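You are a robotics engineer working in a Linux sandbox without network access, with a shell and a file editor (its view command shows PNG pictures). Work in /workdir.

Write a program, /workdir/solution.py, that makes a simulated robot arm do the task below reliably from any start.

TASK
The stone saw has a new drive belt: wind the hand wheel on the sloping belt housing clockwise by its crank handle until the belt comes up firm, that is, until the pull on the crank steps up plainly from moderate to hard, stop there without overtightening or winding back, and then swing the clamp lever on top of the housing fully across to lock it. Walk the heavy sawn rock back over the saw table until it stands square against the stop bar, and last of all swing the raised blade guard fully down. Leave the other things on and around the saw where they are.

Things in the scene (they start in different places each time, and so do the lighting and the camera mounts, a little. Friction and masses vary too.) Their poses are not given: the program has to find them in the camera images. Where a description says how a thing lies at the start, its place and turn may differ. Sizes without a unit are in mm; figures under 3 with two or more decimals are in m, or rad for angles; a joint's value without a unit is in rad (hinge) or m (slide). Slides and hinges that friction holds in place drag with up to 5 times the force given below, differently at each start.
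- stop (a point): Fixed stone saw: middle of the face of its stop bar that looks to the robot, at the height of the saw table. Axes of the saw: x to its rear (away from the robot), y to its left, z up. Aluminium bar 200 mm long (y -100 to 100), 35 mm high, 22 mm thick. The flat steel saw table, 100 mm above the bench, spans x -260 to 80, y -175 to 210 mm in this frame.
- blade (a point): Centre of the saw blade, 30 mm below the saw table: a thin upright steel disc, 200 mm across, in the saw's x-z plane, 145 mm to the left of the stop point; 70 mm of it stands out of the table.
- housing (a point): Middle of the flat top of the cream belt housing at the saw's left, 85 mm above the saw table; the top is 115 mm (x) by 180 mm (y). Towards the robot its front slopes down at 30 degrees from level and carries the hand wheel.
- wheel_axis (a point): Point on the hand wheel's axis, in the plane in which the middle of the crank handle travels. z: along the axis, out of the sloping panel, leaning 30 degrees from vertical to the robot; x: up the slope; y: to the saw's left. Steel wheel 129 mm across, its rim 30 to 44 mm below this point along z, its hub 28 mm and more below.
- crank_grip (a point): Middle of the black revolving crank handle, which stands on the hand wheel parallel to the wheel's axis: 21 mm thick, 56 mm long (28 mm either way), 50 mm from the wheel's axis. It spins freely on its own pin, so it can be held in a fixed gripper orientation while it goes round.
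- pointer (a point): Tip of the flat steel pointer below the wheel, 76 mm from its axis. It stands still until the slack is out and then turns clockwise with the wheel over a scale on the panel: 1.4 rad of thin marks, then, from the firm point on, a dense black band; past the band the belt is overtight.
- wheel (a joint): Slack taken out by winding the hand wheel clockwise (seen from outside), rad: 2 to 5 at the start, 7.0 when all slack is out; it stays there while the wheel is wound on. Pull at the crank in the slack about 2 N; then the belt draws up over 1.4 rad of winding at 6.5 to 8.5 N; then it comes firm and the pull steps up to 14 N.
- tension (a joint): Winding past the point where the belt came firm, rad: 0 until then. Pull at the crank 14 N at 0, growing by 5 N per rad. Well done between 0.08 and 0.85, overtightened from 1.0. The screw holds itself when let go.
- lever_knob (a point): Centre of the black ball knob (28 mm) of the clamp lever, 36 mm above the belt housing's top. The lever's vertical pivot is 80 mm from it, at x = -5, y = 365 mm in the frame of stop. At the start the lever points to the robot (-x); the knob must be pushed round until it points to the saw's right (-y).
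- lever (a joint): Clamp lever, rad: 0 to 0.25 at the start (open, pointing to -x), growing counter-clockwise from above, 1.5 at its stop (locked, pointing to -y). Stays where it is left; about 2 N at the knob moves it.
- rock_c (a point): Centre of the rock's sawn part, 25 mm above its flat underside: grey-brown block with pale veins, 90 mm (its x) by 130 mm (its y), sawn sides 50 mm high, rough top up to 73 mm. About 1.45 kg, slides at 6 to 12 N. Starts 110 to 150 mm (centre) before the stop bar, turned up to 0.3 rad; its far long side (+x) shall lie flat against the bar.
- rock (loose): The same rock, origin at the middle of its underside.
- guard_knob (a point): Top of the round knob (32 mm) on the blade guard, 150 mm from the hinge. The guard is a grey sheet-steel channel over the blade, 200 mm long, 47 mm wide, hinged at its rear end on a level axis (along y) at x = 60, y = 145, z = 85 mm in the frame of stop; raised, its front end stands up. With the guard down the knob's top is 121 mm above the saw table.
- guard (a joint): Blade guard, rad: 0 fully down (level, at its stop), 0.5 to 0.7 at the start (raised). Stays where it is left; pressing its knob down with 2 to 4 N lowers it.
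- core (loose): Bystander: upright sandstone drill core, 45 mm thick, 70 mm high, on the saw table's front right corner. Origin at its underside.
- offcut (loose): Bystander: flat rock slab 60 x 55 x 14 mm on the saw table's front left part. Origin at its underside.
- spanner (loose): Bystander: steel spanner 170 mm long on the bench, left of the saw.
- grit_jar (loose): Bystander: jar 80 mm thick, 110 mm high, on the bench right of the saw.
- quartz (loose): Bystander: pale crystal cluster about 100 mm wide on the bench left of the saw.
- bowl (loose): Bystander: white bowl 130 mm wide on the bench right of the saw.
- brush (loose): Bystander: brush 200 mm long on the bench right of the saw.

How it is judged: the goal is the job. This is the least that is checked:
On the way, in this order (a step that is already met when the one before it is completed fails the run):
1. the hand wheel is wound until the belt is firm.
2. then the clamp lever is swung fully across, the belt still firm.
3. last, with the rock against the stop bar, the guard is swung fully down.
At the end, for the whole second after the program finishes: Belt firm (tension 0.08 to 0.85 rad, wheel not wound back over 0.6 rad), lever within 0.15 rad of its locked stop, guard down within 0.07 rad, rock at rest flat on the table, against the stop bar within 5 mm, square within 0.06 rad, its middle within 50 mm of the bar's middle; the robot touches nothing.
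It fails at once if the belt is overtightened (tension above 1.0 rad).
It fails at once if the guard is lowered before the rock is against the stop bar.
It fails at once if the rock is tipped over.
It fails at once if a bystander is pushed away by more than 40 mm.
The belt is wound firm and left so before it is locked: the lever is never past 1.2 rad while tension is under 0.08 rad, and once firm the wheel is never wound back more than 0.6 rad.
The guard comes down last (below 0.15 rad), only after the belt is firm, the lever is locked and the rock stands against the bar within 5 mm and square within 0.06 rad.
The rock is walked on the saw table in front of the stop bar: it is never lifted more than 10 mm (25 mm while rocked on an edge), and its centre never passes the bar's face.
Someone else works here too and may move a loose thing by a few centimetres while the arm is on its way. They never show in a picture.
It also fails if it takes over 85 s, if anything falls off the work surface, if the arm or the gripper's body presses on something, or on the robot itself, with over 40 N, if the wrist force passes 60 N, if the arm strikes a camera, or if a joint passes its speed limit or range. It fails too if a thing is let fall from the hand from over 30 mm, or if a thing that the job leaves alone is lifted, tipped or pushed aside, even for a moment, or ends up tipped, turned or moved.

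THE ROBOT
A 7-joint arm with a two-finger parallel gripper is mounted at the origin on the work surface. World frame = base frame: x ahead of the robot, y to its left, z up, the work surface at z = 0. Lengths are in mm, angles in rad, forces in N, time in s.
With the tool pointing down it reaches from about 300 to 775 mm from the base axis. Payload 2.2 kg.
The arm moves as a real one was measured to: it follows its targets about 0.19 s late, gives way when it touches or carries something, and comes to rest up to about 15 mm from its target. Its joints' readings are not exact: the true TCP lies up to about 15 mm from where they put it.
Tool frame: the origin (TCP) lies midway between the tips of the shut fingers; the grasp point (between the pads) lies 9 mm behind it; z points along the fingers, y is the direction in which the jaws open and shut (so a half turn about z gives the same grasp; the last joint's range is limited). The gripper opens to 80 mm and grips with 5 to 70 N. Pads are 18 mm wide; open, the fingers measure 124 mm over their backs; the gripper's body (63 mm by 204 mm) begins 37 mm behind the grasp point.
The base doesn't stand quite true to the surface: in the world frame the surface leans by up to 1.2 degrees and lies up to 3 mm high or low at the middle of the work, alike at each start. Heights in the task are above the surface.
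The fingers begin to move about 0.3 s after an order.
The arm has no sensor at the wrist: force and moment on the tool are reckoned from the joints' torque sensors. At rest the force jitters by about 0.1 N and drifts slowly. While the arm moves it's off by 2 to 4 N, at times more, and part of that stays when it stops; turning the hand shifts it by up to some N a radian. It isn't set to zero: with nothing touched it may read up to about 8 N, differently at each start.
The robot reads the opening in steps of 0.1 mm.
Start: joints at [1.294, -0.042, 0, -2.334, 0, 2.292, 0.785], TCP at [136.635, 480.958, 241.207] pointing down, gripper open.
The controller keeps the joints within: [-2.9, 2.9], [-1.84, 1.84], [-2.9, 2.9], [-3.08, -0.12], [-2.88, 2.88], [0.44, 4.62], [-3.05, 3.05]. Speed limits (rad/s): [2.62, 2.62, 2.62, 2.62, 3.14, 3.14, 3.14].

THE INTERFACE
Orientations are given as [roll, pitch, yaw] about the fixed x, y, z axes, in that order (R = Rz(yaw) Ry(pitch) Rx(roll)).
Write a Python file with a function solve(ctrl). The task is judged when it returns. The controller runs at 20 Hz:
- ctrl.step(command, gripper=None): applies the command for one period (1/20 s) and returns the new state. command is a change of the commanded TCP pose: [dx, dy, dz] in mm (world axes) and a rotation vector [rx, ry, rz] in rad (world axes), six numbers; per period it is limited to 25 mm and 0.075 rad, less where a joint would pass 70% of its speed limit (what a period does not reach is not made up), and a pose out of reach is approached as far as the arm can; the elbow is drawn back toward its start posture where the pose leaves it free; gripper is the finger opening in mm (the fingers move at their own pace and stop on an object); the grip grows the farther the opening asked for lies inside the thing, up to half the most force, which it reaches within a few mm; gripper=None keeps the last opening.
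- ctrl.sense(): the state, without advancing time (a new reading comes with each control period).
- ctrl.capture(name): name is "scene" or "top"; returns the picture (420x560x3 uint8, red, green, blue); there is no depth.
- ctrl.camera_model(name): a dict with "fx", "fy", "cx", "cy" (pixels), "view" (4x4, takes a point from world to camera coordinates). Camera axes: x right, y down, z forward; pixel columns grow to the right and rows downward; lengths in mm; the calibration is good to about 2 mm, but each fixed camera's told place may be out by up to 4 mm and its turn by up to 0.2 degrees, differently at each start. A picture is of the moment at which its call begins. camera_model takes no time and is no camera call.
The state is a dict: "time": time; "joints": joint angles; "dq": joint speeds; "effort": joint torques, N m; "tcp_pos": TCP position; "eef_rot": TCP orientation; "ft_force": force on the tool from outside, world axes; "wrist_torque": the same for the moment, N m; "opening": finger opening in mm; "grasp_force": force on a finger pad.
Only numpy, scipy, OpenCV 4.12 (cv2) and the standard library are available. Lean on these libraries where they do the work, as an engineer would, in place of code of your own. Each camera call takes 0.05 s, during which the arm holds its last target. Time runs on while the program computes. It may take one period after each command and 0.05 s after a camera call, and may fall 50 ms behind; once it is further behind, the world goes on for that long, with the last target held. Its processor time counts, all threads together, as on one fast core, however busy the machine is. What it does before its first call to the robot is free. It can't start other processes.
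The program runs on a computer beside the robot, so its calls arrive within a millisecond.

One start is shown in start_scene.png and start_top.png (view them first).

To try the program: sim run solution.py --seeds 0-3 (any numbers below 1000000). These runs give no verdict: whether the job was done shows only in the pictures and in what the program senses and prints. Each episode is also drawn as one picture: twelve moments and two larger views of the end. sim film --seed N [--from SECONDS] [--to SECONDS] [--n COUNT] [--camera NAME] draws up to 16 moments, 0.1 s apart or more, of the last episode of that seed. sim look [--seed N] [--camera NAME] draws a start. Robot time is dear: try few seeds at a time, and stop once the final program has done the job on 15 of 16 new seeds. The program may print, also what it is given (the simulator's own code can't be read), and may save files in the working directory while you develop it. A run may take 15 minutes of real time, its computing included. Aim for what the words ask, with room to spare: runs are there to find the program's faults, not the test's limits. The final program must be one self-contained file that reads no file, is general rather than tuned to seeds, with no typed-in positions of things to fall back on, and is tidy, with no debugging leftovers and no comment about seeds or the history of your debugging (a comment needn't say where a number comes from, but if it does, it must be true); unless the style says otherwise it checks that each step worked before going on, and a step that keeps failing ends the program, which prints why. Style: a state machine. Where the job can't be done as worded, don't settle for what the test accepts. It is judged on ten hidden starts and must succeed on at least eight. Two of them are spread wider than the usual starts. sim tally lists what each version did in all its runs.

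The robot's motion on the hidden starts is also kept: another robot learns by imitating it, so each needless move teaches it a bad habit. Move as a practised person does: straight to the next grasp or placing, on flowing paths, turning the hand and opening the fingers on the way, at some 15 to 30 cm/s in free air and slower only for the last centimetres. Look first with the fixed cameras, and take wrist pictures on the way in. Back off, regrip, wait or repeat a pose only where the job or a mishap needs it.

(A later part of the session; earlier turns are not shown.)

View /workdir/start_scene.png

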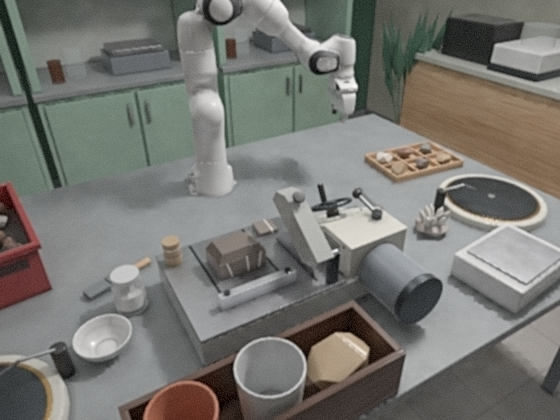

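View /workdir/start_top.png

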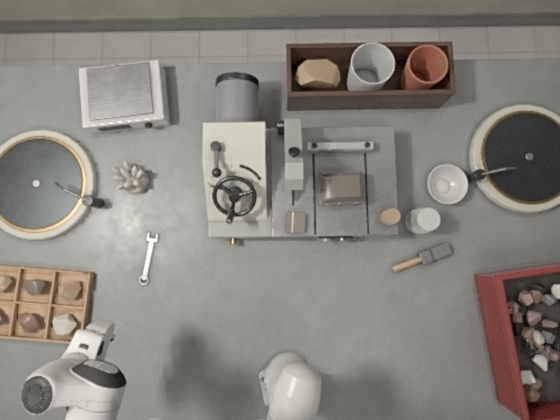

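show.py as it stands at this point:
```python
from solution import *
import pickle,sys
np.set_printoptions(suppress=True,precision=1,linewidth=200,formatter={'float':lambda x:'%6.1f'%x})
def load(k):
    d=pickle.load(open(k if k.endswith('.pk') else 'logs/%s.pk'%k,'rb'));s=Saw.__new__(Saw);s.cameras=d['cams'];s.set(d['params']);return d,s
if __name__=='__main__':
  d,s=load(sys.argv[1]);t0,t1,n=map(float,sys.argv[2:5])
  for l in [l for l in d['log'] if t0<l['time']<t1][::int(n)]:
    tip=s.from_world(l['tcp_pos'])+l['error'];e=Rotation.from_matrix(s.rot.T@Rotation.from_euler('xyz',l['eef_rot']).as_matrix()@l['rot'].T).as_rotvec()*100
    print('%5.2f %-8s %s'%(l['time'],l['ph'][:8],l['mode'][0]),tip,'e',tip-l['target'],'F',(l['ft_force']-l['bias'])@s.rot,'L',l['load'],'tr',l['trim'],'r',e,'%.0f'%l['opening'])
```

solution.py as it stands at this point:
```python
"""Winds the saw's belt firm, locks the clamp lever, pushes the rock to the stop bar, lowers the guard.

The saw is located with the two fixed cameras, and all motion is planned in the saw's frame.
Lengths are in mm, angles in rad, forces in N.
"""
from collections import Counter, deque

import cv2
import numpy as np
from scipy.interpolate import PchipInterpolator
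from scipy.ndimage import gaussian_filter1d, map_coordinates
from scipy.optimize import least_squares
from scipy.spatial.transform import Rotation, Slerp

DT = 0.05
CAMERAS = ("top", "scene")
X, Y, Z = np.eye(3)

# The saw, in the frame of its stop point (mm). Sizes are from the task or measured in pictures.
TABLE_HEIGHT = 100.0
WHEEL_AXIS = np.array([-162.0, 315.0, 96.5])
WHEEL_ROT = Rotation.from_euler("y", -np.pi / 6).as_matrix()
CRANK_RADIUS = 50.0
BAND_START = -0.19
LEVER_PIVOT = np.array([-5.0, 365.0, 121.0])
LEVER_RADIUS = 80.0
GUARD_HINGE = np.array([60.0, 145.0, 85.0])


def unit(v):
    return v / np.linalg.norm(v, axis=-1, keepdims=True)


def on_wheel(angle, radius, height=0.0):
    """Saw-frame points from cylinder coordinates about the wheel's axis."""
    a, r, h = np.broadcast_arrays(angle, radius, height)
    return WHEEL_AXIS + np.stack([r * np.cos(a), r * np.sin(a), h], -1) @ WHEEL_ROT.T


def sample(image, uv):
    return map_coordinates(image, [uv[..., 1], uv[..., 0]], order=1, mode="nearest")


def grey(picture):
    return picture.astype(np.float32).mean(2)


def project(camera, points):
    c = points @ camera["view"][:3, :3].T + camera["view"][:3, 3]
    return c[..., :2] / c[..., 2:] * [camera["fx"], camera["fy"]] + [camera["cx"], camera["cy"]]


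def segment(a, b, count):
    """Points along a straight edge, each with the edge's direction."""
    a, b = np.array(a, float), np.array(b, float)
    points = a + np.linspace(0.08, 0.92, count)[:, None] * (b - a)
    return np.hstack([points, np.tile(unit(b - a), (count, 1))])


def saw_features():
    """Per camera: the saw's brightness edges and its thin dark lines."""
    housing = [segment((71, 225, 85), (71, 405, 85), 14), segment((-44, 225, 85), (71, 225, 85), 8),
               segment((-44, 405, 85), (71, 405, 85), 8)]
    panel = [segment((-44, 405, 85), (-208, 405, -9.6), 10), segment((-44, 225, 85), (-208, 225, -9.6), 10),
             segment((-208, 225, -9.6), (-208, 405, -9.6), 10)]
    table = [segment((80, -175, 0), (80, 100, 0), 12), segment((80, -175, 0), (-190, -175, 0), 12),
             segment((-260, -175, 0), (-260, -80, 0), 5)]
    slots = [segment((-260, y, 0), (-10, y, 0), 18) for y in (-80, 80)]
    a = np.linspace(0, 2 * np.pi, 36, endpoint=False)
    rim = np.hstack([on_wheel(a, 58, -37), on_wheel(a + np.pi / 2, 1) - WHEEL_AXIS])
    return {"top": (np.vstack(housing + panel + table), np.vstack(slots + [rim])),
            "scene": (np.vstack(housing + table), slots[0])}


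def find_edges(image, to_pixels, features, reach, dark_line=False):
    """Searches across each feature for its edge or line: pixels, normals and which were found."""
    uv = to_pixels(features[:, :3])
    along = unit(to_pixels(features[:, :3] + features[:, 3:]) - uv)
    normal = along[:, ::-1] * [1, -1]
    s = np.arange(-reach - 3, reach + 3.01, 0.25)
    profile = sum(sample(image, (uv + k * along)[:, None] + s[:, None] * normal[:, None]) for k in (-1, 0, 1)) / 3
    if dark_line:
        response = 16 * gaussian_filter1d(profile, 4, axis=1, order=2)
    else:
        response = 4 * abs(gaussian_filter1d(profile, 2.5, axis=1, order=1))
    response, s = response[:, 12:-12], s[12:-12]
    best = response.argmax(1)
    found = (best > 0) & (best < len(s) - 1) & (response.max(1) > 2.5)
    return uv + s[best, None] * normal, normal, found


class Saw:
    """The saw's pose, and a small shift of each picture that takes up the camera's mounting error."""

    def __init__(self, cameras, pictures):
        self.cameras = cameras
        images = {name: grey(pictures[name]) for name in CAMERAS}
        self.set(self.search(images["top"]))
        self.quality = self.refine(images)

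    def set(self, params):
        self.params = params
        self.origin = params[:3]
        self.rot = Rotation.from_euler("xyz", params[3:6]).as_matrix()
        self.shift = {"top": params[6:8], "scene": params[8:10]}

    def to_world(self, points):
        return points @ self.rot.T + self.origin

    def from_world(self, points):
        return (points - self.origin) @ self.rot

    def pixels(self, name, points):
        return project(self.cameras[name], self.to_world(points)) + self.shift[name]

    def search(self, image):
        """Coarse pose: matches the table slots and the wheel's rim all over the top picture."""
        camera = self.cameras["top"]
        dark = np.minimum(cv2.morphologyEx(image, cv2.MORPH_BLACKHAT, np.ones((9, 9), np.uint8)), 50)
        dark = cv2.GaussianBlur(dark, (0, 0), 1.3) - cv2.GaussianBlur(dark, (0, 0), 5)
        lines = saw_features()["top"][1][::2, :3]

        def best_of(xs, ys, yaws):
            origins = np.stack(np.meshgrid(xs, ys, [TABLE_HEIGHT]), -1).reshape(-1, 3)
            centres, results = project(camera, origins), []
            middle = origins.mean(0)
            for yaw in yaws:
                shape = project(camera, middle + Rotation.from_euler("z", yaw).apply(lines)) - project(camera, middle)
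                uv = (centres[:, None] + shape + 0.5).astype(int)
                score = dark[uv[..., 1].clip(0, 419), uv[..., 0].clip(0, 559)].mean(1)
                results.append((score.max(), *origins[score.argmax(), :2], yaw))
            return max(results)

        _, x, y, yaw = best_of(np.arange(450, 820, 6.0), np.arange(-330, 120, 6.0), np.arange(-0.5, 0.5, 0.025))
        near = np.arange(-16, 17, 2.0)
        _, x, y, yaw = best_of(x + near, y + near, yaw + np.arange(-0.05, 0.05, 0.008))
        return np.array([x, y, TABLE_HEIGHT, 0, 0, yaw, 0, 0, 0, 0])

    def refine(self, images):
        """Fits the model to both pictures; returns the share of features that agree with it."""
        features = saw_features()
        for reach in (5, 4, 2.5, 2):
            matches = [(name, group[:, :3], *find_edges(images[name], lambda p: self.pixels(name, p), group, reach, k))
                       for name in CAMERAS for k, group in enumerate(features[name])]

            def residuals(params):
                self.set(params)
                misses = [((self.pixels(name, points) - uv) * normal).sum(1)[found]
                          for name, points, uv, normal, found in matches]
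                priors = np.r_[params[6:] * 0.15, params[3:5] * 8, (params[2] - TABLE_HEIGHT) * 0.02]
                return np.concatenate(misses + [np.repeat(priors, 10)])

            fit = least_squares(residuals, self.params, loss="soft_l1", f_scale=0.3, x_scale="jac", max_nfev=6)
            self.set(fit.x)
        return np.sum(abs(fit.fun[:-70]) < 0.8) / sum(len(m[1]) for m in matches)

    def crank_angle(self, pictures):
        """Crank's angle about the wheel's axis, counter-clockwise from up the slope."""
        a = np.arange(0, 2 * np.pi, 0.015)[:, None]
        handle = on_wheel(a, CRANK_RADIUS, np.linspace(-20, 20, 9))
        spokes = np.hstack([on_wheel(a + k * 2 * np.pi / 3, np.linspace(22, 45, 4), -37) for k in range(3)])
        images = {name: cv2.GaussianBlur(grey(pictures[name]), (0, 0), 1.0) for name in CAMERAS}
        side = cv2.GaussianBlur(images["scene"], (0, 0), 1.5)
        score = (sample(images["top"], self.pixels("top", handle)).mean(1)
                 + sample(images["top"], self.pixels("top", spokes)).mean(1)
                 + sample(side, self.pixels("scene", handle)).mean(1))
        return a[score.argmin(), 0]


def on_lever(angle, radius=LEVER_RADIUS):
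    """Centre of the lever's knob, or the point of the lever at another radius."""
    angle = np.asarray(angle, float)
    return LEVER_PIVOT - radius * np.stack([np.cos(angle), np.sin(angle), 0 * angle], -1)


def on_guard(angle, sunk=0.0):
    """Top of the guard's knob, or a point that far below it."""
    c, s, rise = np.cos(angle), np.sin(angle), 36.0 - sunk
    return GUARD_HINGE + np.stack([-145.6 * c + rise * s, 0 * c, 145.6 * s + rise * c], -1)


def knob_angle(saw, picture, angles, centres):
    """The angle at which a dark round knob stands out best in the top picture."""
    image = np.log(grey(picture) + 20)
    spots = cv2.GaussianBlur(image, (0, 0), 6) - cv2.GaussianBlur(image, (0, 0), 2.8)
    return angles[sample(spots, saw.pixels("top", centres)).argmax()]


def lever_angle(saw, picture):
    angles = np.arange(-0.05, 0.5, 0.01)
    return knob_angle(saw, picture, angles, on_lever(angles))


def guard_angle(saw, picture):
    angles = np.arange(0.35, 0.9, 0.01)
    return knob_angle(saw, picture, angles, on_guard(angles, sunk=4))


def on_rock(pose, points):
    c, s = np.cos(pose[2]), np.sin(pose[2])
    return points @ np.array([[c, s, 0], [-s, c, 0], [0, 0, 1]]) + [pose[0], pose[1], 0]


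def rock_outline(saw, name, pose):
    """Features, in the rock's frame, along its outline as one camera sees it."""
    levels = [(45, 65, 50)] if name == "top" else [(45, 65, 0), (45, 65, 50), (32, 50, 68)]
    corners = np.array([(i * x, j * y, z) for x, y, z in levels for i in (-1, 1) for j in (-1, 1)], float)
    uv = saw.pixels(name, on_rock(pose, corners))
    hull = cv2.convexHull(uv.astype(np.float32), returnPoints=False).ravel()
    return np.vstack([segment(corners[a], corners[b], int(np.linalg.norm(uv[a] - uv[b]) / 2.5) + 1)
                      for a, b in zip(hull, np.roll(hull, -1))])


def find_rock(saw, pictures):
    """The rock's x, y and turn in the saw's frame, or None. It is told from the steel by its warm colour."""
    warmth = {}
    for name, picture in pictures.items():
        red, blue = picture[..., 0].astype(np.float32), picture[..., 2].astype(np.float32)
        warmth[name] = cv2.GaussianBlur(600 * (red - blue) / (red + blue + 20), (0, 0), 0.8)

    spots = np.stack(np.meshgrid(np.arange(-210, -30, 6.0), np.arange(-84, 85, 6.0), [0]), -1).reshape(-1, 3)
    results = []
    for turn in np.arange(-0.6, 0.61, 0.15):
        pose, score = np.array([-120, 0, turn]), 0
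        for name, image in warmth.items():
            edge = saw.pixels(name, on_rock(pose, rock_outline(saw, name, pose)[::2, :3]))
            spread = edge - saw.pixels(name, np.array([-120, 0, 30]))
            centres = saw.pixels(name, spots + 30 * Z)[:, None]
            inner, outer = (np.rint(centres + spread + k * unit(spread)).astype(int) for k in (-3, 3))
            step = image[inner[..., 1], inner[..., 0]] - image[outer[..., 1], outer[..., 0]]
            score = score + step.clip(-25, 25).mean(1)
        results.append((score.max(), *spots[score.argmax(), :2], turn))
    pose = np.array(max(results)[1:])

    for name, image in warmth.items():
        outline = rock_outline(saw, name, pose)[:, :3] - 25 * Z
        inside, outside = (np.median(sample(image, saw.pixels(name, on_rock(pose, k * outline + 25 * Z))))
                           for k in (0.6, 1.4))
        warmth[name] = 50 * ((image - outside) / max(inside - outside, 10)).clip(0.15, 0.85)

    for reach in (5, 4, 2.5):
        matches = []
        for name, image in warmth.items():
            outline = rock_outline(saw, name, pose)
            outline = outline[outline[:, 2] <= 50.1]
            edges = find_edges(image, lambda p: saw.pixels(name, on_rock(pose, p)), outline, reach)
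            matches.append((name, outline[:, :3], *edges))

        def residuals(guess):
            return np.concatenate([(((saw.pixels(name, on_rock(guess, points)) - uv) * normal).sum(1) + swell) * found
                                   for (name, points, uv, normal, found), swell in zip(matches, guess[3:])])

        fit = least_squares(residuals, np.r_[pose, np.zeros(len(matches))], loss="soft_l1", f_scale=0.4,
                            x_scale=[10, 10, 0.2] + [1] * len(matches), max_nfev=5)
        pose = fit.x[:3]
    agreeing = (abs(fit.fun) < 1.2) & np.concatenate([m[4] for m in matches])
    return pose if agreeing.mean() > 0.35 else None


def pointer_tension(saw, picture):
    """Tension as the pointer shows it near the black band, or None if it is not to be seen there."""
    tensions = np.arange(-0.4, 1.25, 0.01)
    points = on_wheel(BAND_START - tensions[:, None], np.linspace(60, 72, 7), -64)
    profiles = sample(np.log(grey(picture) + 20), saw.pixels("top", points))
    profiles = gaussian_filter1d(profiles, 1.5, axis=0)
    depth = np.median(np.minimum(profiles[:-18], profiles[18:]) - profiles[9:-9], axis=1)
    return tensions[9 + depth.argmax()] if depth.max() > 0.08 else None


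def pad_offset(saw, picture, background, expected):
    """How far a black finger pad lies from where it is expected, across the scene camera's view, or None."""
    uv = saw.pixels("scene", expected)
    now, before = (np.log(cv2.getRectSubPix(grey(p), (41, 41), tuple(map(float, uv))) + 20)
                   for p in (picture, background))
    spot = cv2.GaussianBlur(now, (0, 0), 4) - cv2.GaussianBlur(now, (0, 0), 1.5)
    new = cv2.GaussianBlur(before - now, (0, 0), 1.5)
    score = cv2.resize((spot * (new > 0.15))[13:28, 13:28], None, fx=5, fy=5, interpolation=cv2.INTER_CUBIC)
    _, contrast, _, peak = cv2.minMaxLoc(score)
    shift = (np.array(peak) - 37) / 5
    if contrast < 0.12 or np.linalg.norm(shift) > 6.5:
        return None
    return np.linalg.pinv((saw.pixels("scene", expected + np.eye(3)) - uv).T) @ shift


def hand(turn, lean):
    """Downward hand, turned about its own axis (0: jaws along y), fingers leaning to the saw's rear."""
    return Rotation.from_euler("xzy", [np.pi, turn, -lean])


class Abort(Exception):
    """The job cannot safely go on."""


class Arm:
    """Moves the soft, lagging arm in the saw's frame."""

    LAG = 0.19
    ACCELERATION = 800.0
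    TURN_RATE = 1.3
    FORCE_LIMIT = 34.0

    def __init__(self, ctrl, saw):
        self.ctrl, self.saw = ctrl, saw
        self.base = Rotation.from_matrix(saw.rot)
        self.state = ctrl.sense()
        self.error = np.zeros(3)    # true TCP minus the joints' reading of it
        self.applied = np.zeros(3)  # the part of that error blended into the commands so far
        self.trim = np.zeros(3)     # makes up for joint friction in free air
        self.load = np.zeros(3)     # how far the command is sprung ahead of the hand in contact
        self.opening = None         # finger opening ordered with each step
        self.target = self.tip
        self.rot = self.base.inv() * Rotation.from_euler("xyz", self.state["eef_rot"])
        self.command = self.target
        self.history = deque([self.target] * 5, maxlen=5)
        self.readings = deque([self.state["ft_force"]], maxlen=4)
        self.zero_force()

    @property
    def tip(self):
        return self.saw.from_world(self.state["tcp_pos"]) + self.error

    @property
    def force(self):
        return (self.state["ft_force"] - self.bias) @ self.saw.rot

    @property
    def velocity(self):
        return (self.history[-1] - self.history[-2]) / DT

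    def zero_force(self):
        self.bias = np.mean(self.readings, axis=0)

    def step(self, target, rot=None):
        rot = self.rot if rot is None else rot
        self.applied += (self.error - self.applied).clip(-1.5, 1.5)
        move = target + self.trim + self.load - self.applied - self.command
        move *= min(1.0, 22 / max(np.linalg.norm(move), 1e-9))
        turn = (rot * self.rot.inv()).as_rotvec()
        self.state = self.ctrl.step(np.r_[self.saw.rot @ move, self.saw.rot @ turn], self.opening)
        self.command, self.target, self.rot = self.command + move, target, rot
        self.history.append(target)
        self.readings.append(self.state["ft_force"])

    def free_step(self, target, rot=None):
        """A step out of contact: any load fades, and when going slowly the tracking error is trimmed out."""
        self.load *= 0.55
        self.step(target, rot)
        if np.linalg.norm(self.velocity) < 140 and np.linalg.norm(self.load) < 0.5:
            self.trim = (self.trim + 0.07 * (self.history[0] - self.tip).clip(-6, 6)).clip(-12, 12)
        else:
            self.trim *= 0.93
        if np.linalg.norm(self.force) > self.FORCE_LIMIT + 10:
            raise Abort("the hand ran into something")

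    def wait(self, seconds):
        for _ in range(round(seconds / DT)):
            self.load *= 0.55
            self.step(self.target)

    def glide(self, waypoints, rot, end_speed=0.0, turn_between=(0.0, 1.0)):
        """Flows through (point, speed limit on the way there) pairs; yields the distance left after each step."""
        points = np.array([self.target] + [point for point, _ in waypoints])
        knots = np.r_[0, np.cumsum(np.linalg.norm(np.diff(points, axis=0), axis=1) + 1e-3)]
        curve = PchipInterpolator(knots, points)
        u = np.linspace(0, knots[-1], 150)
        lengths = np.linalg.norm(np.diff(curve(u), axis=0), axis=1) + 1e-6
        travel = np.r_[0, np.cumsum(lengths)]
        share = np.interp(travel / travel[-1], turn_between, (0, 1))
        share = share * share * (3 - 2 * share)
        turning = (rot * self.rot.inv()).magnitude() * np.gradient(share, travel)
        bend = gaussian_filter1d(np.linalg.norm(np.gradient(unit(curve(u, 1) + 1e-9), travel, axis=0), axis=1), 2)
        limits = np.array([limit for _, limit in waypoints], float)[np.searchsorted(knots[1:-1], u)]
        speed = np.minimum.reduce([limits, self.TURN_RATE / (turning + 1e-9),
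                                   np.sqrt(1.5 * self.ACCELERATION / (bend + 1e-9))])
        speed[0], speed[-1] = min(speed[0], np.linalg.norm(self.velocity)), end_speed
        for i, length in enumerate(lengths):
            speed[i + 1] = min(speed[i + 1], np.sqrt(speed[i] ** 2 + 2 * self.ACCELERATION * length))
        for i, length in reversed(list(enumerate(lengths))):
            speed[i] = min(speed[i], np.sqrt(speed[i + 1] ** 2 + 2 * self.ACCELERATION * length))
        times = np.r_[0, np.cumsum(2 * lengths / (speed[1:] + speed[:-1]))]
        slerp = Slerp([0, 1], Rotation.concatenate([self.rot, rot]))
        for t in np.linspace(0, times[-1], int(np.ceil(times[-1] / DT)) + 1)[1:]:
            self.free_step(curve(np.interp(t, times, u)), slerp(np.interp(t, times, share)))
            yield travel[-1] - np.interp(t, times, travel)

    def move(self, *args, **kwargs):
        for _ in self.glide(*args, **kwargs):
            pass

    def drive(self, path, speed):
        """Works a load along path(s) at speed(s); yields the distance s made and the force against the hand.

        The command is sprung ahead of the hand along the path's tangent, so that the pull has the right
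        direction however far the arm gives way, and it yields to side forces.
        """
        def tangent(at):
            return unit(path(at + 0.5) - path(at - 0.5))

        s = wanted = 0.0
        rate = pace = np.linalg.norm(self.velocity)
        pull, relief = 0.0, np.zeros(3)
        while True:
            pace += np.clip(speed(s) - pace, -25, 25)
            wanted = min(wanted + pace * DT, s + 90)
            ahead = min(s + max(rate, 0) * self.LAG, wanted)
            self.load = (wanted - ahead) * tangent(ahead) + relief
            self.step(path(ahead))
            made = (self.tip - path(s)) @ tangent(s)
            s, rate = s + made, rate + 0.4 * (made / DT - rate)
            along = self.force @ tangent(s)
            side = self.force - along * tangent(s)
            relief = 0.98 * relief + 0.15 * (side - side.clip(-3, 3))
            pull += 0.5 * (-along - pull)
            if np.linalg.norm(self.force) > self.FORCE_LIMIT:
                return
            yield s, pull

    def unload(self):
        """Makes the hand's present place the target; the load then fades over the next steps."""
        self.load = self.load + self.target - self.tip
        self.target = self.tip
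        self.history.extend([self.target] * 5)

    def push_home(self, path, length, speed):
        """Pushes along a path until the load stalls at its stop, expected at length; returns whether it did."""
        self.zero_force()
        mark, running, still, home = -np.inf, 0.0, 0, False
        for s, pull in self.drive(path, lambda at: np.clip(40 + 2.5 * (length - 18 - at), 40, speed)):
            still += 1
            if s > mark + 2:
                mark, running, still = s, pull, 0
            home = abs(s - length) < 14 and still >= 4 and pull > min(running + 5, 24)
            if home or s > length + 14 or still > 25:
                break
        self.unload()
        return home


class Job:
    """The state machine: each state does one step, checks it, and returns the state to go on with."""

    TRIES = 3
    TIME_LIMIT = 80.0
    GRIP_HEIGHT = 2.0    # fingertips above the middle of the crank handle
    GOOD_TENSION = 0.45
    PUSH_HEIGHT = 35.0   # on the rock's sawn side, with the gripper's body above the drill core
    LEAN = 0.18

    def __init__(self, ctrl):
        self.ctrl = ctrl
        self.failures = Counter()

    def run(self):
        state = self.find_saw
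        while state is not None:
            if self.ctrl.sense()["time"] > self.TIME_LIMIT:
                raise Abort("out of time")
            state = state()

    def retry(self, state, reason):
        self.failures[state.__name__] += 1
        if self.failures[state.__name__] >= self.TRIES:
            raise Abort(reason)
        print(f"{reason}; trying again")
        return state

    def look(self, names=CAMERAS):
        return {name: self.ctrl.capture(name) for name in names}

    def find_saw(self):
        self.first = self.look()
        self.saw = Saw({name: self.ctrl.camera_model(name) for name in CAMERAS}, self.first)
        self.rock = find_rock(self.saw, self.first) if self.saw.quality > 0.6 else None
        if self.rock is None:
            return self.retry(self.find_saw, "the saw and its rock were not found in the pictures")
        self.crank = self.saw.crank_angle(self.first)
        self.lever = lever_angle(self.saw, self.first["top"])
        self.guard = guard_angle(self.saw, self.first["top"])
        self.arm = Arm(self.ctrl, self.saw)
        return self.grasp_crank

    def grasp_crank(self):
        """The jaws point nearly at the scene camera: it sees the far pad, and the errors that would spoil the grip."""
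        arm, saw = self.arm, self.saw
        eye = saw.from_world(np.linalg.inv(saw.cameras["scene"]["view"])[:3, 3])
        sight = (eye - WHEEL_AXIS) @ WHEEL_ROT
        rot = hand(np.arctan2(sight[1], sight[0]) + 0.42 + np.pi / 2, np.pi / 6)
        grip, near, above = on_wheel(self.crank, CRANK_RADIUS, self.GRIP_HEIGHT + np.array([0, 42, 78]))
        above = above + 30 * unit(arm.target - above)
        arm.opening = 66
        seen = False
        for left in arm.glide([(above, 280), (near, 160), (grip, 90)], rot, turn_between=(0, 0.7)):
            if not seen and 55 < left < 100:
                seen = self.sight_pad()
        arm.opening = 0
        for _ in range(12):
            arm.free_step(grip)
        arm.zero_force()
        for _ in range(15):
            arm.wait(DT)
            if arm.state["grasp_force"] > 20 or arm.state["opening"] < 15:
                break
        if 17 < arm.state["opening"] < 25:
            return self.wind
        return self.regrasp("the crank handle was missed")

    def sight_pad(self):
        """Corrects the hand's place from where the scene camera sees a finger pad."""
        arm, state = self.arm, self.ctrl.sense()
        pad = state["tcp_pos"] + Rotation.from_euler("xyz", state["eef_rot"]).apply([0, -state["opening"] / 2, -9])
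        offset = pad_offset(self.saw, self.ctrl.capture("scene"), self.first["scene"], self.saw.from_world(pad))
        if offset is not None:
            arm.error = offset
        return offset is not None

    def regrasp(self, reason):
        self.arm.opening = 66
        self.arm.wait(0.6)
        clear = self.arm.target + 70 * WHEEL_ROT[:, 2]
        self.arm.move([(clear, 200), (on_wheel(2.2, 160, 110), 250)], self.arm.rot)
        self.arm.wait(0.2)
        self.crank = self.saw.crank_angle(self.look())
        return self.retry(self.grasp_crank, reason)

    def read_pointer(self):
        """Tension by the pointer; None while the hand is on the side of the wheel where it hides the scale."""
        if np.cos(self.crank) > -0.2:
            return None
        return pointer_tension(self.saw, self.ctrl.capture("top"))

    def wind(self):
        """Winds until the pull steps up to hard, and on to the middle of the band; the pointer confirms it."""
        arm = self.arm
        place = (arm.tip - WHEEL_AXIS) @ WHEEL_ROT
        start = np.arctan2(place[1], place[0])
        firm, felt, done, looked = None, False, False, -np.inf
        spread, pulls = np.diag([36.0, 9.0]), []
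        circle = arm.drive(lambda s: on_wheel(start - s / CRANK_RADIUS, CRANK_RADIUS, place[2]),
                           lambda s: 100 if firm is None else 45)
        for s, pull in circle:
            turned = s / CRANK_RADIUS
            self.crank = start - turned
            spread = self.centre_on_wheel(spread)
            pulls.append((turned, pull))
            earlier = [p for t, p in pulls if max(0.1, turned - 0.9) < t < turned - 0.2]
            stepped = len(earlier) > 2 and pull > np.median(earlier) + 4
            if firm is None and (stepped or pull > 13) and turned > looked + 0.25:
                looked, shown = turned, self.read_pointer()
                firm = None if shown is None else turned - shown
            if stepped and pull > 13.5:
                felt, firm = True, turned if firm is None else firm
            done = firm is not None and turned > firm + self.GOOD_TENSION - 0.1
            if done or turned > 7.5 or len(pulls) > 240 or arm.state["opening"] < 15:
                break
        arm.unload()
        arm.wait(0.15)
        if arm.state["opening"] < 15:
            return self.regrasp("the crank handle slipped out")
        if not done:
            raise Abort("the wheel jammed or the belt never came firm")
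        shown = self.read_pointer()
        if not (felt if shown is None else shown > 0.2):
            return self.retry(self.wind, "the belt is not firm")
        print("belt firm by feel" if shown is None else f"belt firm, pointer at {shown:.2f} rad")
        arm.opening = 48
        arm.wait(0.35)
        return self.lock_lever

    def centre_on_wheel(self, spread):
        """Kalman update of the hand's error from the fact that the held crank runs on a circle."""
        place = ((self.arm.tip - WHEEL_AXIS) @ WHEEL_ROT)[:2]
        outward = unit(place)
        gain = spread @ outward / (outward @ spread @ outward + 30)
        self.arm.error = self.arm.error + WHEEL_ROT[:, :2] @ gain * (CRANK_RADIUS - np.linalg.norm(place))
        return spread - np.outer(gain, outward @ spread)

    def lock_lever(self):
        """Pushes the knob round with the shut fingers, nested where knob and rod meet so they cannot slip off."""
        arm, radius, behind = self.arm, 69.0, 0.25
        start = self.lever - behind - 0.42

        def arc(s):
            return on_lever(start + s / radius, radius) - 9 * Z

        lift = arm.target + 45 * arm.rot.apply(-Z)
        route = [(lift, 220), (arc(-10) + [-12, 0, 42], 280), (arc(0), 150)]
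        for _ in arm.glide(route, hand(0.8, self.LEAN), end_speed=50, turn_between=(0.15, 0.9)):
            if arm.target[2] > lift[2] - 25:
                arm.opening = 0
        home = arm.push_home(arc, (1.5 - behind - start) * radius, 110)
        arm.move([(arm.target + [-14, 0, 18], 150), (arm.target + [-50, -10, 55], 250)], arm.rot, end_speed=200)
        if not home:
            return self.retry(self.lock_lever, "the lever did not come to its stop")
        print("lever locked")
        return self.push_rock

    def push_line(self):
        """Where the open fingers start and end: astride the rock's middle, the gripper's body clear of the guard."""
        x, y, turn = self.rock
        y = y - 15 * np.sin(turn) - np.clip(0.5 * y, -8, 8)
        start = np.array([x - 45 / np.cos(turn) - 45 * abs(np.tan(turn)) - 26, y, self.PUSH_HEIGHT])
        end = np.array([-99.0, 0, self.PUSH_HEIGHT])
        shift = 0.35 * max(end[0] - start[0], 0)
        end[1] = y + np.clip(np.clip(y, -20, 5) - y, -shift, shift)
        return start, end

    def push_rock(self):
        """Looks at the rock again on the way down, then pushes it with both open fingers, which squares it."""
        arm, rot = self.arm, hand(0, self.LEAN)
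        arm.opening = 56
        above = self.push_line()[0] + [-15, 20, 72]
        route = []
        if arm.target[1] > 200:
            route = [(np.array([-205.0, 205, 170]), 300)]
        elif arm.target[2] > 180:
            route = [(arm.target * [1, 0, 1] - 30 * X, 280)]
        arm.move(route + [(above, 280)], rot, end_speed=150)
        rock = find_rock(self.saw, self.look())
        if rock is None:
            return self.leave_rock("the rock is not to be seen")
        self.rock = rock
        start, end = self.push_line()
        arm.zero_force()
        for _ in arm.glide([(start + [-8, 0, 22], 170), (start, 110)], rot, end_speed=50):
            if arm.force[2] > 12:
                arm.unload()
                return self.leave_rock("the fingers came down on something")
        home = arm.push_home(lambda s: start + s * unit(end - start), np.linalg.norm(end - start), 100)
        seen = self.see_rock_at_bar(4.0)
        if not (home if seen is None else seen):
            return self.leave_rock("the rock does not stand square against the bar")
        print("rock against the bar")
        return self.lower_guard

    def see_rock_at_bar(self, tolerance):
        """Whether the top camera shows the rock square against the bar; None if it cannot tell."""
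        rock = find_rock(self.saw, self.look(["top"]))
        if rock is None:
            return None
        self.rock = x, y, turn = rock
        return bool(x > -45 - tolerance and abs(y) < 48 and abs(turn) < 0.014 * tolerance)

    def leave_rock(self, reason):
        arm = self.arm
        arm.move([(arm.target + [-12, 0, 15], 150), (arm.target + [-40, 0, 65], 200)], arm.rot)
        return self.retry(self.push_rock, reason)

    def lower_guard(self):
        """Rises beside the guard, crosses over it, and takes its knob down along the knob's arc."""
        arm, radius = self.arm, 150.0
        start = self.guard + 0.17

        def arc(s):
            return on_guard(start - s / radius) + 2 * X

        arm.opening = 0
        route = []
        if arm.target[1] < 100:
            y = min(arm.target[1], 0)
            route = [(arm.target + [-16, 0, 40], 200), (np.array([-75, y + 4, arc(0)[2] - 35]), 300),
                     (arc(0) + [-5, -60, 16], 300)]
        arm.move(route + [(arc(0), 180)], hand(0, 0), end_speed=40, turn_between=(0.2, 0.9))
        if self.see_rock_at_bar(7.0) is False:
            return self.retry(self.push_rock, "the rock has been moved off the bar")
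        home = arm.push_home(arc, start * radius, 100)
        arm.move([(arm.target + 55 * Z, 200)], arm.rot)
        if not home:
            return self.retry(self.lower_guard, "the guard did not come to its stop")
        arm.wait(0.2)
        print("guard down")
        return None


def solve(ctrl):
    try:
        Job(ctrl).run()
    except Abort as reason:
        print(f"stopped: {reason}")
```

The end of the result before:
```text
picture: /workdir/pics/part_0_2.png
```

```bash
cd /workdir; cat > kin.py <<'E'
import numpy as np
from scipy.spatial.transform import Rotation as Ro
A=[0,0,0,82.5,-82.5,0,88];Dd=[333,0,316,0,384,0,0];AL=np.array([0,-1,1,1,-1,1,1])*np.pi/2
LO=np.array([-2.9,-1.84,-2.9,-3.08,-2.88,.44,-3.05]);HI=np.array([2.9,1.84,2.9,-.12,2.88,4.62,3.05]);VM=np.array([2.62]*4+[3.14]*3)
Q0=np.array([1.294,-.042,0,-2.334,0,2.292,.785])
def fk(q):
    T=np.eye(4);F=[]
    for a,d,al,t in zip(A,Dd,AL,q):
        c,s,ca,sa=np.cos(t),np.sin(t),np.cos(al),np.sin(al);T=T@np.array([[c,-s,0,a],[s*ca,c*ca,-sa,-d*sa],[s*sa,c*sa,ca,d*ca],[0,0,0,1]]);F.append(T)
    p=T[:3,3]+T[:3,2]*(107+112);R=T[:3,:3]@Ro.from_euler('z',-np.pi/4).as_matrix()
    J=np.array([np.r_[np.cross(f[:3,2],p-f[:3,3])/1000,f[:3,2]] for f in F]).T
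    return p,R,J
def ik(q,p,R,n=3):
    for i in range(n):
        p0,R0,J=fk(q);e=np.r_[(p-p0)/1000,Ro.from_matrix(R@R0.T).as_rotvec()];Ji=J.T@np.linalg.inv(J@J.T+1e-5*np.eye(6))
        q=np.clip(q+Ji@e+(np.eye(7)-Ji@J)@(Q0-q)*(.02 if i==0 else 0),LO,HI)
    return q,np.linalg.norm(fk(q)[0]-p)
if __name__=='__main__':
    from show import *
    import glob
    np.set_printoptions(formatter={'float':lambda x:'%5.2f'%x})
    print(fk(Q0)[0])
    for f in glob.glob('logs/*'):
        d,s=load(f);L=d['log'];Q=np.array([l['joints'] for l in L]);V=abs(np.array([l['dq'] for l in L]))/VM;w=np.array([l['ph']=='wind' for l in L])
        print(f,'yaw %.2f'%s.params[5],'wheel',s.to_world(WHEEL_AXIS).round(),'centre',s.to_world(np.array([-90,115,0])).round()[:2],'q4',Q[:,3].min().round(2),Q[w,3].min().round(2),'v',V.max(0),L[V.max(1).argmax()]['ph'])
    import pickle
    for p in pickle.load(open('saws.pk','rb')):s.set(p);print(s.to_world(WHEEL_AXIS).round(),s.to_world(np.array([-90,115,0])).round()[:2],s.to_world(np.array([-100,150,0])).round()[:2],p[5].round(2))
    for yaw in(0,.25):
      for x in(400,430,460):
        o=[]
        for y in(80,130,180,260):
            q=np.array([.3,-.2,0,-2.6,-.3,3,0]);Rz=Ro.from_euler('z',yaw);m=0
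            for a in np.arange(4,-3,-.1):
                q,e=ik(q,np.array([x,y,196])+Rz.apply(on_wheel(a,50,0)-WHEEL_AXIS),(Rz*hand(1.45,np.pi/6)).as_matrix(),20 if a==4 else 3);m=min(m,q[3])
            o.append(m)
        print(yaw,x,np.array(o))
E
python3 kin.py
```

```text
[136.64 480.99 241.59]
logs/632_141.pk yaw -0.19 wheel [536.00 198.00 200.00] centre [566.00 -11.00] q4 -2.68 -2.48 v [ 0.22  0.31  0.10  0.45  0.38  0.35  0.23] lock_lever
logs/638_176.pk yaw -0.11 wheel [513.00 153.00 199.00] centre [561.00 -53.00] q4 -2.71 -2.57 v [ 0.24  0.30  0.11  0.44  0.39  0.29  0.23] lock_lever
logs/601_110.pk yaw -0.16 wheel [494.00 225.00 203.00] centre [531.00 17.00] q4 -2.83 -2.55 v [ 0.19  0.32  0.10  0.44  0.38  0.35  0.24] lock_lever
logs/623_80.pk yaw -0.05 wheel [479.00 240.00 202.00] centre [538.00 38.00] q4 -2.69 -2.57 v [ 0.19  0.32  0.10  0.49  0.38  0.33  0.23] lock_lever
logs/667_142.pk yaw 0.11 wheel [476.00 152.00 199.00] centre [566.00 -38.00] q4 -2.86 -2.7 v [ 0.33  0.30  0.24  0.48  0.51  0.37  0.45] lock_lever
logs/687_177.pk yaw 0.15 wheel [484.00 109.00 202.00] centre [582.00 -77.00] q4 -2.98 -2.81 v [ 0.54  0.33  0.61  0.46  0.31  0.39  0.64] lock_lever
logs/646_28.pk yaw -0.09 wheel [514.00 298.00 197.00] centre [567.00 94.00] q4 -2.78 -2.39 v [ 0.14  0.33  0.09  0.55  0.40  0.34  0.25] lock_lever
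logs/598_73.pk yaw 0.14 wheel [396.00 214.00 201.00] centre [493.00 28.00] q4 -2.88 -2.84 v [ 0.43  0.33  0.35  0.46  0.40  0.32  0.39] lock_lever
[535.00 198.00 200.00] [565.00 -11.00] [562.00 26.00] -0.19
[396.00 214.00 201.00] [493.00 28.00] [478.00 61.00] 0.14
[514.00 298.00 197.00] [567.00 94.00] [560.00 129.00] -0.09
[484.00 109.00 202.00] [582.00 -77.00] [567.00 -44.00] 0.15
[493.00 225.00 204.00] [531.00 17.00] [526.00 54.00] -0.16
[476.00 152.00 199.00] [566.00 -38.00] [552.00 -4.00] 0.11
[474.00 227.00 201.00] [566.00 38.00] [552.00 71.00] 0.11
[512.00 153.00 199.00] [561.00 -53.00] [554.00 -17.00] -0.11
[479.00 240.00 201.00] [539.00 38.00] [530.00 73.00] -0.05
[441.00 226.00 200.00] [533.00 36.00] [519.00 70.00] 0.11
[561.00 189.00 199.00] [601.00 -18.00] [596.00 18.00] -0.14
[518.00 189.00 200.00] [549.00 -20.00] [545.00 17.00] -0.19
0 400 [-3.08 -3.04 -2.95 -2.79]
0 430 [-3.03 -2.96 -2.83 -2.70]
0 460 [-2.95 -2.85 -2.71 -2.61]
0.25 400 [-3.08 -3.08 -3.03 -2.87]
0.25 430 [-3.05 -3.01 -2.96 -2.81]
0.25 460 [-2.96 -2.92 -2.87 -2.60]
```

```bash
cd /workdir; python3 - <<'E'
s=open('solution.py').read()
def rep(a,b):
    global s
    assert s.count(a)==1,a
    s=s.replace(a,b)
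def between(a,b,new):
    global s
    i=s.index(a);j=s.index(b,i);s=s[:i]+new+s[j:]
rep("TURN_RATE = 1.3","TURN_RATE = 1.15")
rep('''        self.command = self.target
        self.history = deque([self.target] * 5, maxlen=5)
''','''        self.command, self.command_rot = self.target, self.rot
        self.history = deque([self.target] * 5, maxlen=5)
        self.rot_history = deque([self.rot] * 5, maxlen=5)
''')
rep('''        self.rot = self.base.inv() * Rotation.from_euler("xyz", self.state["eef_rot"])
''','''        self.rot = self.tip_rot
''')
rep('''    @property
    def force(self):''','''    @property
    def tip_rot(self):
        return self.base.inv() * Rotation.from_euler("xyz", self.state["eef_rot"])

    @property
    def force(self):''')
between("        move = target + self.trim","    def wait(",'''        move = limited(target + self.trim + self.load - self.applied - self.command, 22)
        turn = limited((rot * self.command_rot.inv()).as_rotvec(), 0.07)
        self.state = self.ctrl.step(np.r_[self.saw.rot @ move, self.saw.rot @ turn], self.opening)
        self.command, self.command_rot = self.command + move, Rotation.from_rotvec(turn) * self.command_rot
        self.target, self.rot = target, rot
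        self.history.append(target)
        self.rot_history.append(rot)
        self.readings.append(self.state["ft_force"])

    def free_step(self, target, rot=None):
        """A step out of contact: any load fades, and the tracking error is trimmed out."""
        self.load *= 0.55
        self.step(target, rot)
        if np.linalg.norm(self.load) > 0.5:
            return
        if np.linalg.norm(self.force) > self.FORCE_LIMIT:
            raise Abort("the hand ran into something")
        speed = np.linalg.norm(self.history[-1] - self.history[0]) / (4 * DT)
        miss = self.history[0] - self.tip
        self.trim = (self.trim + 0.07 * miss.clip(-6, 6)).clip(-12, 12) if speed < 140 else 0.93 * self.trim
        # A miss larger than lag and friction explain is motion that the controller cut short: order it again.
        twist = (self.rot_history[0] * self.tip_rot.inv()).as_rotvec()
        self.command = self.command - 0.1 * (miss - limited(miss, 15 + 0.06 * speed))
        self.command_rot = Rotation.from_rotvec(-0.1 * (twist - limited(twist, 0.08))) * self.command_rot

''')
rep('''def on_wheel(''','''def limited(v, length):
    return v * min(1.0, length / max(np.linalg.norm(v), 1e-9))


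def on_wheel(''')
rep("def drive(self, path, speed):","def drive(self, path, speed, give=0.0):")
rep("direction however far the arm gives way, and it yields to side forces.","direction however far the arm gives way. give: mm per step by which it yields to each N of side force.")
rep("+ 0.15 * (side","+ give * (side")
rep("lambda s: 100 if firm is None else 45)","lambda s: 100 if firm is None else 45, give=0.15)")
between("        mark, running, still, home","        self.unload()\n        return home",'''        trace, home = [], False
        for s, pull in self.drive(path, lambda at: np.clip(40 + 2.5 * (length - 18 - at), 40, speed)):
            trace.append((s, pull))
            running = np.median([p for at, p in trace if s - 30 < at < s - 5] or [0])
            stalled = len(trace) > 4 and s - trace[-4][0] < 2 and pull > min(running + 5, 23)
            home = stalled and abs(s - length) < 14
            if home or s > length + 14 or len(trace) > 30 and s - trace[-30][0] < 2:
                break
''')
between("        grip, near, above = on_wheel","        arm.opening = 0\n        for _ in range(12)",'''        grip, side, up = on_wheel(self.crank, CRANK_RADIUS, self.GRIP_HEIGHT), rot.apply(X), rot.apply(-Z)
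        above = grip + 55 * side + 55 * up
        route = [(above, 280), (grip + 12 * side + 25 * up, 160), (grip, 80)]
        if np.linalg.norm(above - arm.target) > 200:
            route.insert(0, (self.round_the_base(arm.target, above), 280))
        arm.opening, seen = 66, False
        for left in arm.glide(route, rot, turn_between=(0, 0.85)):
            if not seen and 30 < left < 70:
                seen = self.sight_pad()
''')
rep('''    def sight_pad(self):''','''    def round_the_base(self, a, b):
        """Point half way from a to b on an arc about the robot's base, where the elbow need not fold."""
        a, b = self.saw.to_world(a), self.saw.to_world(b)
        middle = (a + b) / 2
        middle[:2] = unit(middle[:2]) * (np.linalg.norm(a[:2]) + np.linalg.norm(b[:2])) / 2
        return self.saw.from_world(middle)

    def sight_pad(self):''')
between("            return on_lever(start + s / radius, radius) - 9","        home = arm.push_home(arc, (1.5",'''            return on_lever(start + s / radius, radius) - 18 * Z

        clear = arm.target + arm.rot.apply([28, 0, -30])
        route = [(clear, 220), (arc(-10) + [-14, 0, 46], 280), (arc(0), 160)]
        for _ in arm.glide(route, hand(0.8, self.LEAN), end_speed=50, turn_between=(0.1, 0.9)):
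            if arm.target[1] > clear[1] - 15:
                arm.opening = 0
''')
rep("[(arm.target + [-14, 0, 18], 150), (arm.target + [-50, -10, 55], 250)]","[(arm.target + [-14, 0, 20], 170), (arm.target + [-50, -10, 60], 250)]")
rep('''        seen = self.see_rock_at_bar(4.0)
''','''        seen = self.see_rock_at_bar(9 if home else 3)
''')
rep("self.see_rock_at_bar(7.0)","self.see_rock_at_bar(10)")
rep("abs(turn) < 0.014 * tolerance","abs(turn) < 0.03 + 0.006 * tolerance")
open('solution.py','w').write(s)
E
cat solution.py tail.py > dev.py; sim run dev.py --seeds 12-17 | grep -v drawn; python3 rep.py 6
```

View /workdir/a.png

```text
seed 12: ran (21.09 s, 0.19 s of it while the program computed)
  peaks (forces smoothed over 0.04 s; joint_speed as a share of its limit): {'wrist_N': 25.29, 'joint_speed': 0.42}
  printed:
    belt firm, pointer at 0.46 rad
    lever locked
    rock against the bar
    guard down
    log 591_24 yaw -0.13 q 0.84 err [  2.7  -5.4 -10.5]
seed 13: ran (20.85 s, 0.15 s of it while the program computed)
  peaks (forces smoothed over 0.04 s; joint_speed as a share of its limit): {'wrist_N': 22.55, 'joint_speed': 0.4}
  printed:
    belt firm, pointer at 0.47 rad
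    lever locked
    rock against the bar
    guard down
    log 601_71 yaw -0.09 q 0.86 err [-4.9 -5.2 -4.5]
seed 14: ran (19.89 s, 0.24 s of it while the program computed)
  peaks (forces smoothed over 0.04 s; joint_speed as a share of its limit): {'wrist_N': 18.07, 'joint_speed': 0.47}
  printed:
    belt firm, pointer at 0.44 rad
    lever locked
    rock against the bar
    guard down
    log 608_20 yaw 0.15 q 0.9 err [-5.4 -5.  -2.2]
seed 15: ran (20.68 s, 0.18 s of it while the program computed)
  peaks (forces smoothed over 0.04 s; joint_speed as a share of its limit): {'wrist_N': 20.04, 'joint_speed': 0.49}
  printed:
    belt firm, pointer at 0.43 rad
    lever locked
    rock against the bar
    guard down
    log 634_18 yaw -0.18 q 0.79 err [  1.5  10.8 -17.3]
seed 16: ran (21.0 s, 0.15 s of it while the program computed)
  peaks (forces smoothed over 0.04 s; joint_speed as a share of its limit): {'wrist_N': 22.35, 'joint_speed': 0.44}
  printed:
    belt firm, pointer at 0.48 rad
    lever locked
    rock against the bar
    guard down
    log 661_186 yaw 0.01 q 0.89 err [-7.1 -7.8 -4.3]
seed 17: ran (21.5 s, 0.15 s of it while the program computed)
  peaks (forces smoothed over 0.04 s; joint_speed as a share of its limit): {'wrist_N': 22.73, 'joint_speed': 0.46}
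  printed:
    belt firm, pointer at 0.48 rad
    lever locked
    rock against the bar
    guard down
    log 656_132 yaw -0.05 q 0.92 err [-8.  -2.8 -6.2]
6 run
logs/608_20.pk yaw 0.15 T 18.5 crank 2.77 minq 0.3
  pad err [-4.9 -5.7 0.82] final [-5.7 -5.0 0.82] grip e [-1.2 -0.30 0.47] pad pics 1 free Fmax 4.3
   wind t 3.1 n 66 Fmed 10.3 max 17.4 from [-203.3 332.6 75.5] end [-200.7 289.1 78.9]
   lock_lever t 8.6 n 36 Fmed 6.2 max 15.5 from [-61.3 405.0 117.6] end [-25.2 306.4 102.1]
   push_rock t 12.9 n 31 Fmed 3.1 max 13.6 from [-209.5 -0.46 50.5] end [-97.1 -2.0 38.0]
   lower_guard t 16.2 n 32 Fmed 5.7 max 18.4 from [-23.8 140.0 211.0] end [-75.9 145.3 123.0]
   pointer [0.11, 0.44]
   rock [-124.7 2.6 0.12] [-124.3 3.0 0.12] [-45.8 -1.4 -0.00] [-45.0 -1.7 -0.02] [-45.3 -3.1 -0.01]
   lever seen 1.47
logs/601_71.pk yaw -0.09 T 19.4 crank 3.07 minq 0.16
  pad err [-4.4 -7.9 -1.4] final [-6.5 -5.2 -1.4] grip e [-2.4 -1.2 1.1] pad pics 1 free Fmax 7.0
   wind t 3.4 n 71 Fmed 9.9 max 16.8 from [-205.2 316.8 74.9] end [-200.0 288.0 78.5]
   lock_lever t 9.2 n 38 Fmed 12.2 max 22.1 from [-66.8 400.3 117.6] end [-24.6 312.4 100.2]
   push_rock t 13.6 n 38 Fmed 3.5 max 11.6 from [-241.0 10.5 51.8] end [-96.4 3.5 37.1]
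   lower_guard t 17.2 n 31 Fmed 5.1 max 11.8 from [-33.3 139.0 205.0] end [-76.4 145.2 121.7]
   pointer [0.05, 0.47]
   rock [-146.1 9.2 -0.31] [-146.2 9.6 -0.30] [-43.2 23.0 -0.03] [-44.2 23.1 -0.01] [-44.8 22.4 -0.01]
   lever seen 1.52
logs/591_24.pk yaw -0.13 T 19.7 crank 2.91 minq 0.18
  pad err [-3.2 -5.9 -10.4] final [-2.9 -5.4 -10.4] grip e [0.38 -1.1 2.4] pad pics 1 free Fmax 7.0
   wind t 3.3 n 70 Fmed 9.3 max 17.3 from [-206.8 325.8 75.1] end [-201.0 289.0 79.3]
   lock_lever t 9.0 n 41 Fmed 16.7 max 24.5 from [-65.5 401.2 117.4] end [-19.6 312.6 102.7]
   push_rock t 13.6 n 37 Fmed 3.7 max 11.9 from [-225.2 4.3 51.7] end [-91.2 -0.16 39.5]
   lower_guard t 17.2 n 36 Fmed 5.3 max 13.4 from [-15.6 135.0 214.7] end [-74.8 142.8 118.2]
   pointer [0.05, 0.46]
   rock [-135.5 -3.7 -0.23] [-136.3 -4.7 -0.23] [-45.0 6.9 0.00] [-45.2 6.7 0.01] [-45.2 6.6 0.01]
   lever seen 1.47
logs/634_18.pk yaw -0.18 T 19.3 crank 1.59 minq 0.35
  pad err [3.4 5.9 -15.8] final [-7.3 10.8 -15.8] grip e [3.9 -0.88 0.53] pad pics 2 free Fmax 5.0
   wind t 3.7 n 57 Fmed 8.3 max 17.0 from [-156.3 360.6 102.6] end [-198.9 290.4 77.4]
   lock_lever t 8.8 n 39 Fmed 12.1 max 25.1 from [-64.4 399.5 118.2] end [-17.3 312.7 102.6]
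   push_rock t 13.3 n 35 Fmed 4.1 max 9.4 from [-208.7 -1.1 51.0] end [-83.7 -2.8 40.1]
   lower_guard t 16.7 n 37 Fmed 4.8 max 23.2 from [-32.4 135.0 204.5] end [-79.4 143.0 110.2]
   pointer [-0.02, 0.43]
   rock [-127.1 -5.8 -0.09] [-126.7 -6.3 -0.09] [-47.4 -1.5 -0.00] [-45.8 -2.9 0.01] [-45.4 -1.9 -0.01]
   lever seen 1.48
logs/661_186.pk yaw 0.01 T 19.6 crank 3.31 minq 0.36
  pad err [-4.3 -7.4 -0.22] final [-8.3 -7.8 -0.22] grip e [-0.10 0.79 -1.6] pad pics 1 free Fmax 8.3
   wind t 3.7 n 74 Fmed 10.0 max 19.9 from [-202.1 306.1 73.7] end [-199.2 288.9 75.9]
   lock_lever t 9.6 n 35 Fmed 10.9 max 22.6 from [-65.8 401.7 117.6] end [-26.5 311.6 102.0]
   push_rock t 13.9 n 31 Fmed 3.8 max 11.1 from [-214.2 1.00 49.8] end [-97.7 -1.9 37.7]
   lower_guard t 17.2 n 34 Fmed 5.8 max 21.1 from [-10.8 140.8 218.2] end [-72.5 146.1 123.6]
   pointer [0.05, 0.48]
   rock [-126.9 -7.5 -0.13] [-127.0 -6.9 -0.12] [-47.9 -5.2 -0.00] [-44.9 -7.4 -0.00] [-44.7 -6.5 -0.02]
   lever seen 1.51
logs/656_132.pk yaw -0.05 T 20.1 crank 4.23 minq 0.44
  pad err [-2.6 -4.7 -1.3] final [-10.0 -2.8 -1.3] grip e [-1.1 0.47 0.43] pad pics 1 free Fmax 6.5
   wind t 3.8 n 83 Fmed 8.8 max 19.1 from [-179.2 269.6 89.1] end [-199.5 288.6 77.8]
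   lock_lever t 10.1 n 35 Fmed 12.4 max 23.2 from [-67.8 400.5 117.4] end [-26.2 313.3 101.6]
   push_rock t 14.4 n 33 Fmed 3.6 max 13.7 from [-224.7 -0.01 49.6] end [-98.7 -2.8 37.5]
   lower_guard t 17.8 n 33 Fmed 5.3 max 12.4 from [-21.5 140.5 212.4] end [-74.4 146.3 123.8]
   pointer [0.06, 0.48]
   rock [-142.3 -0.75 0.06] [-142.0 0.01 0.07] [-49.4 -8.1 -0.00] [-46.9 -10.2 -0.01] [-46.4 -9.0 0.00]
   lever seen 1.52
```

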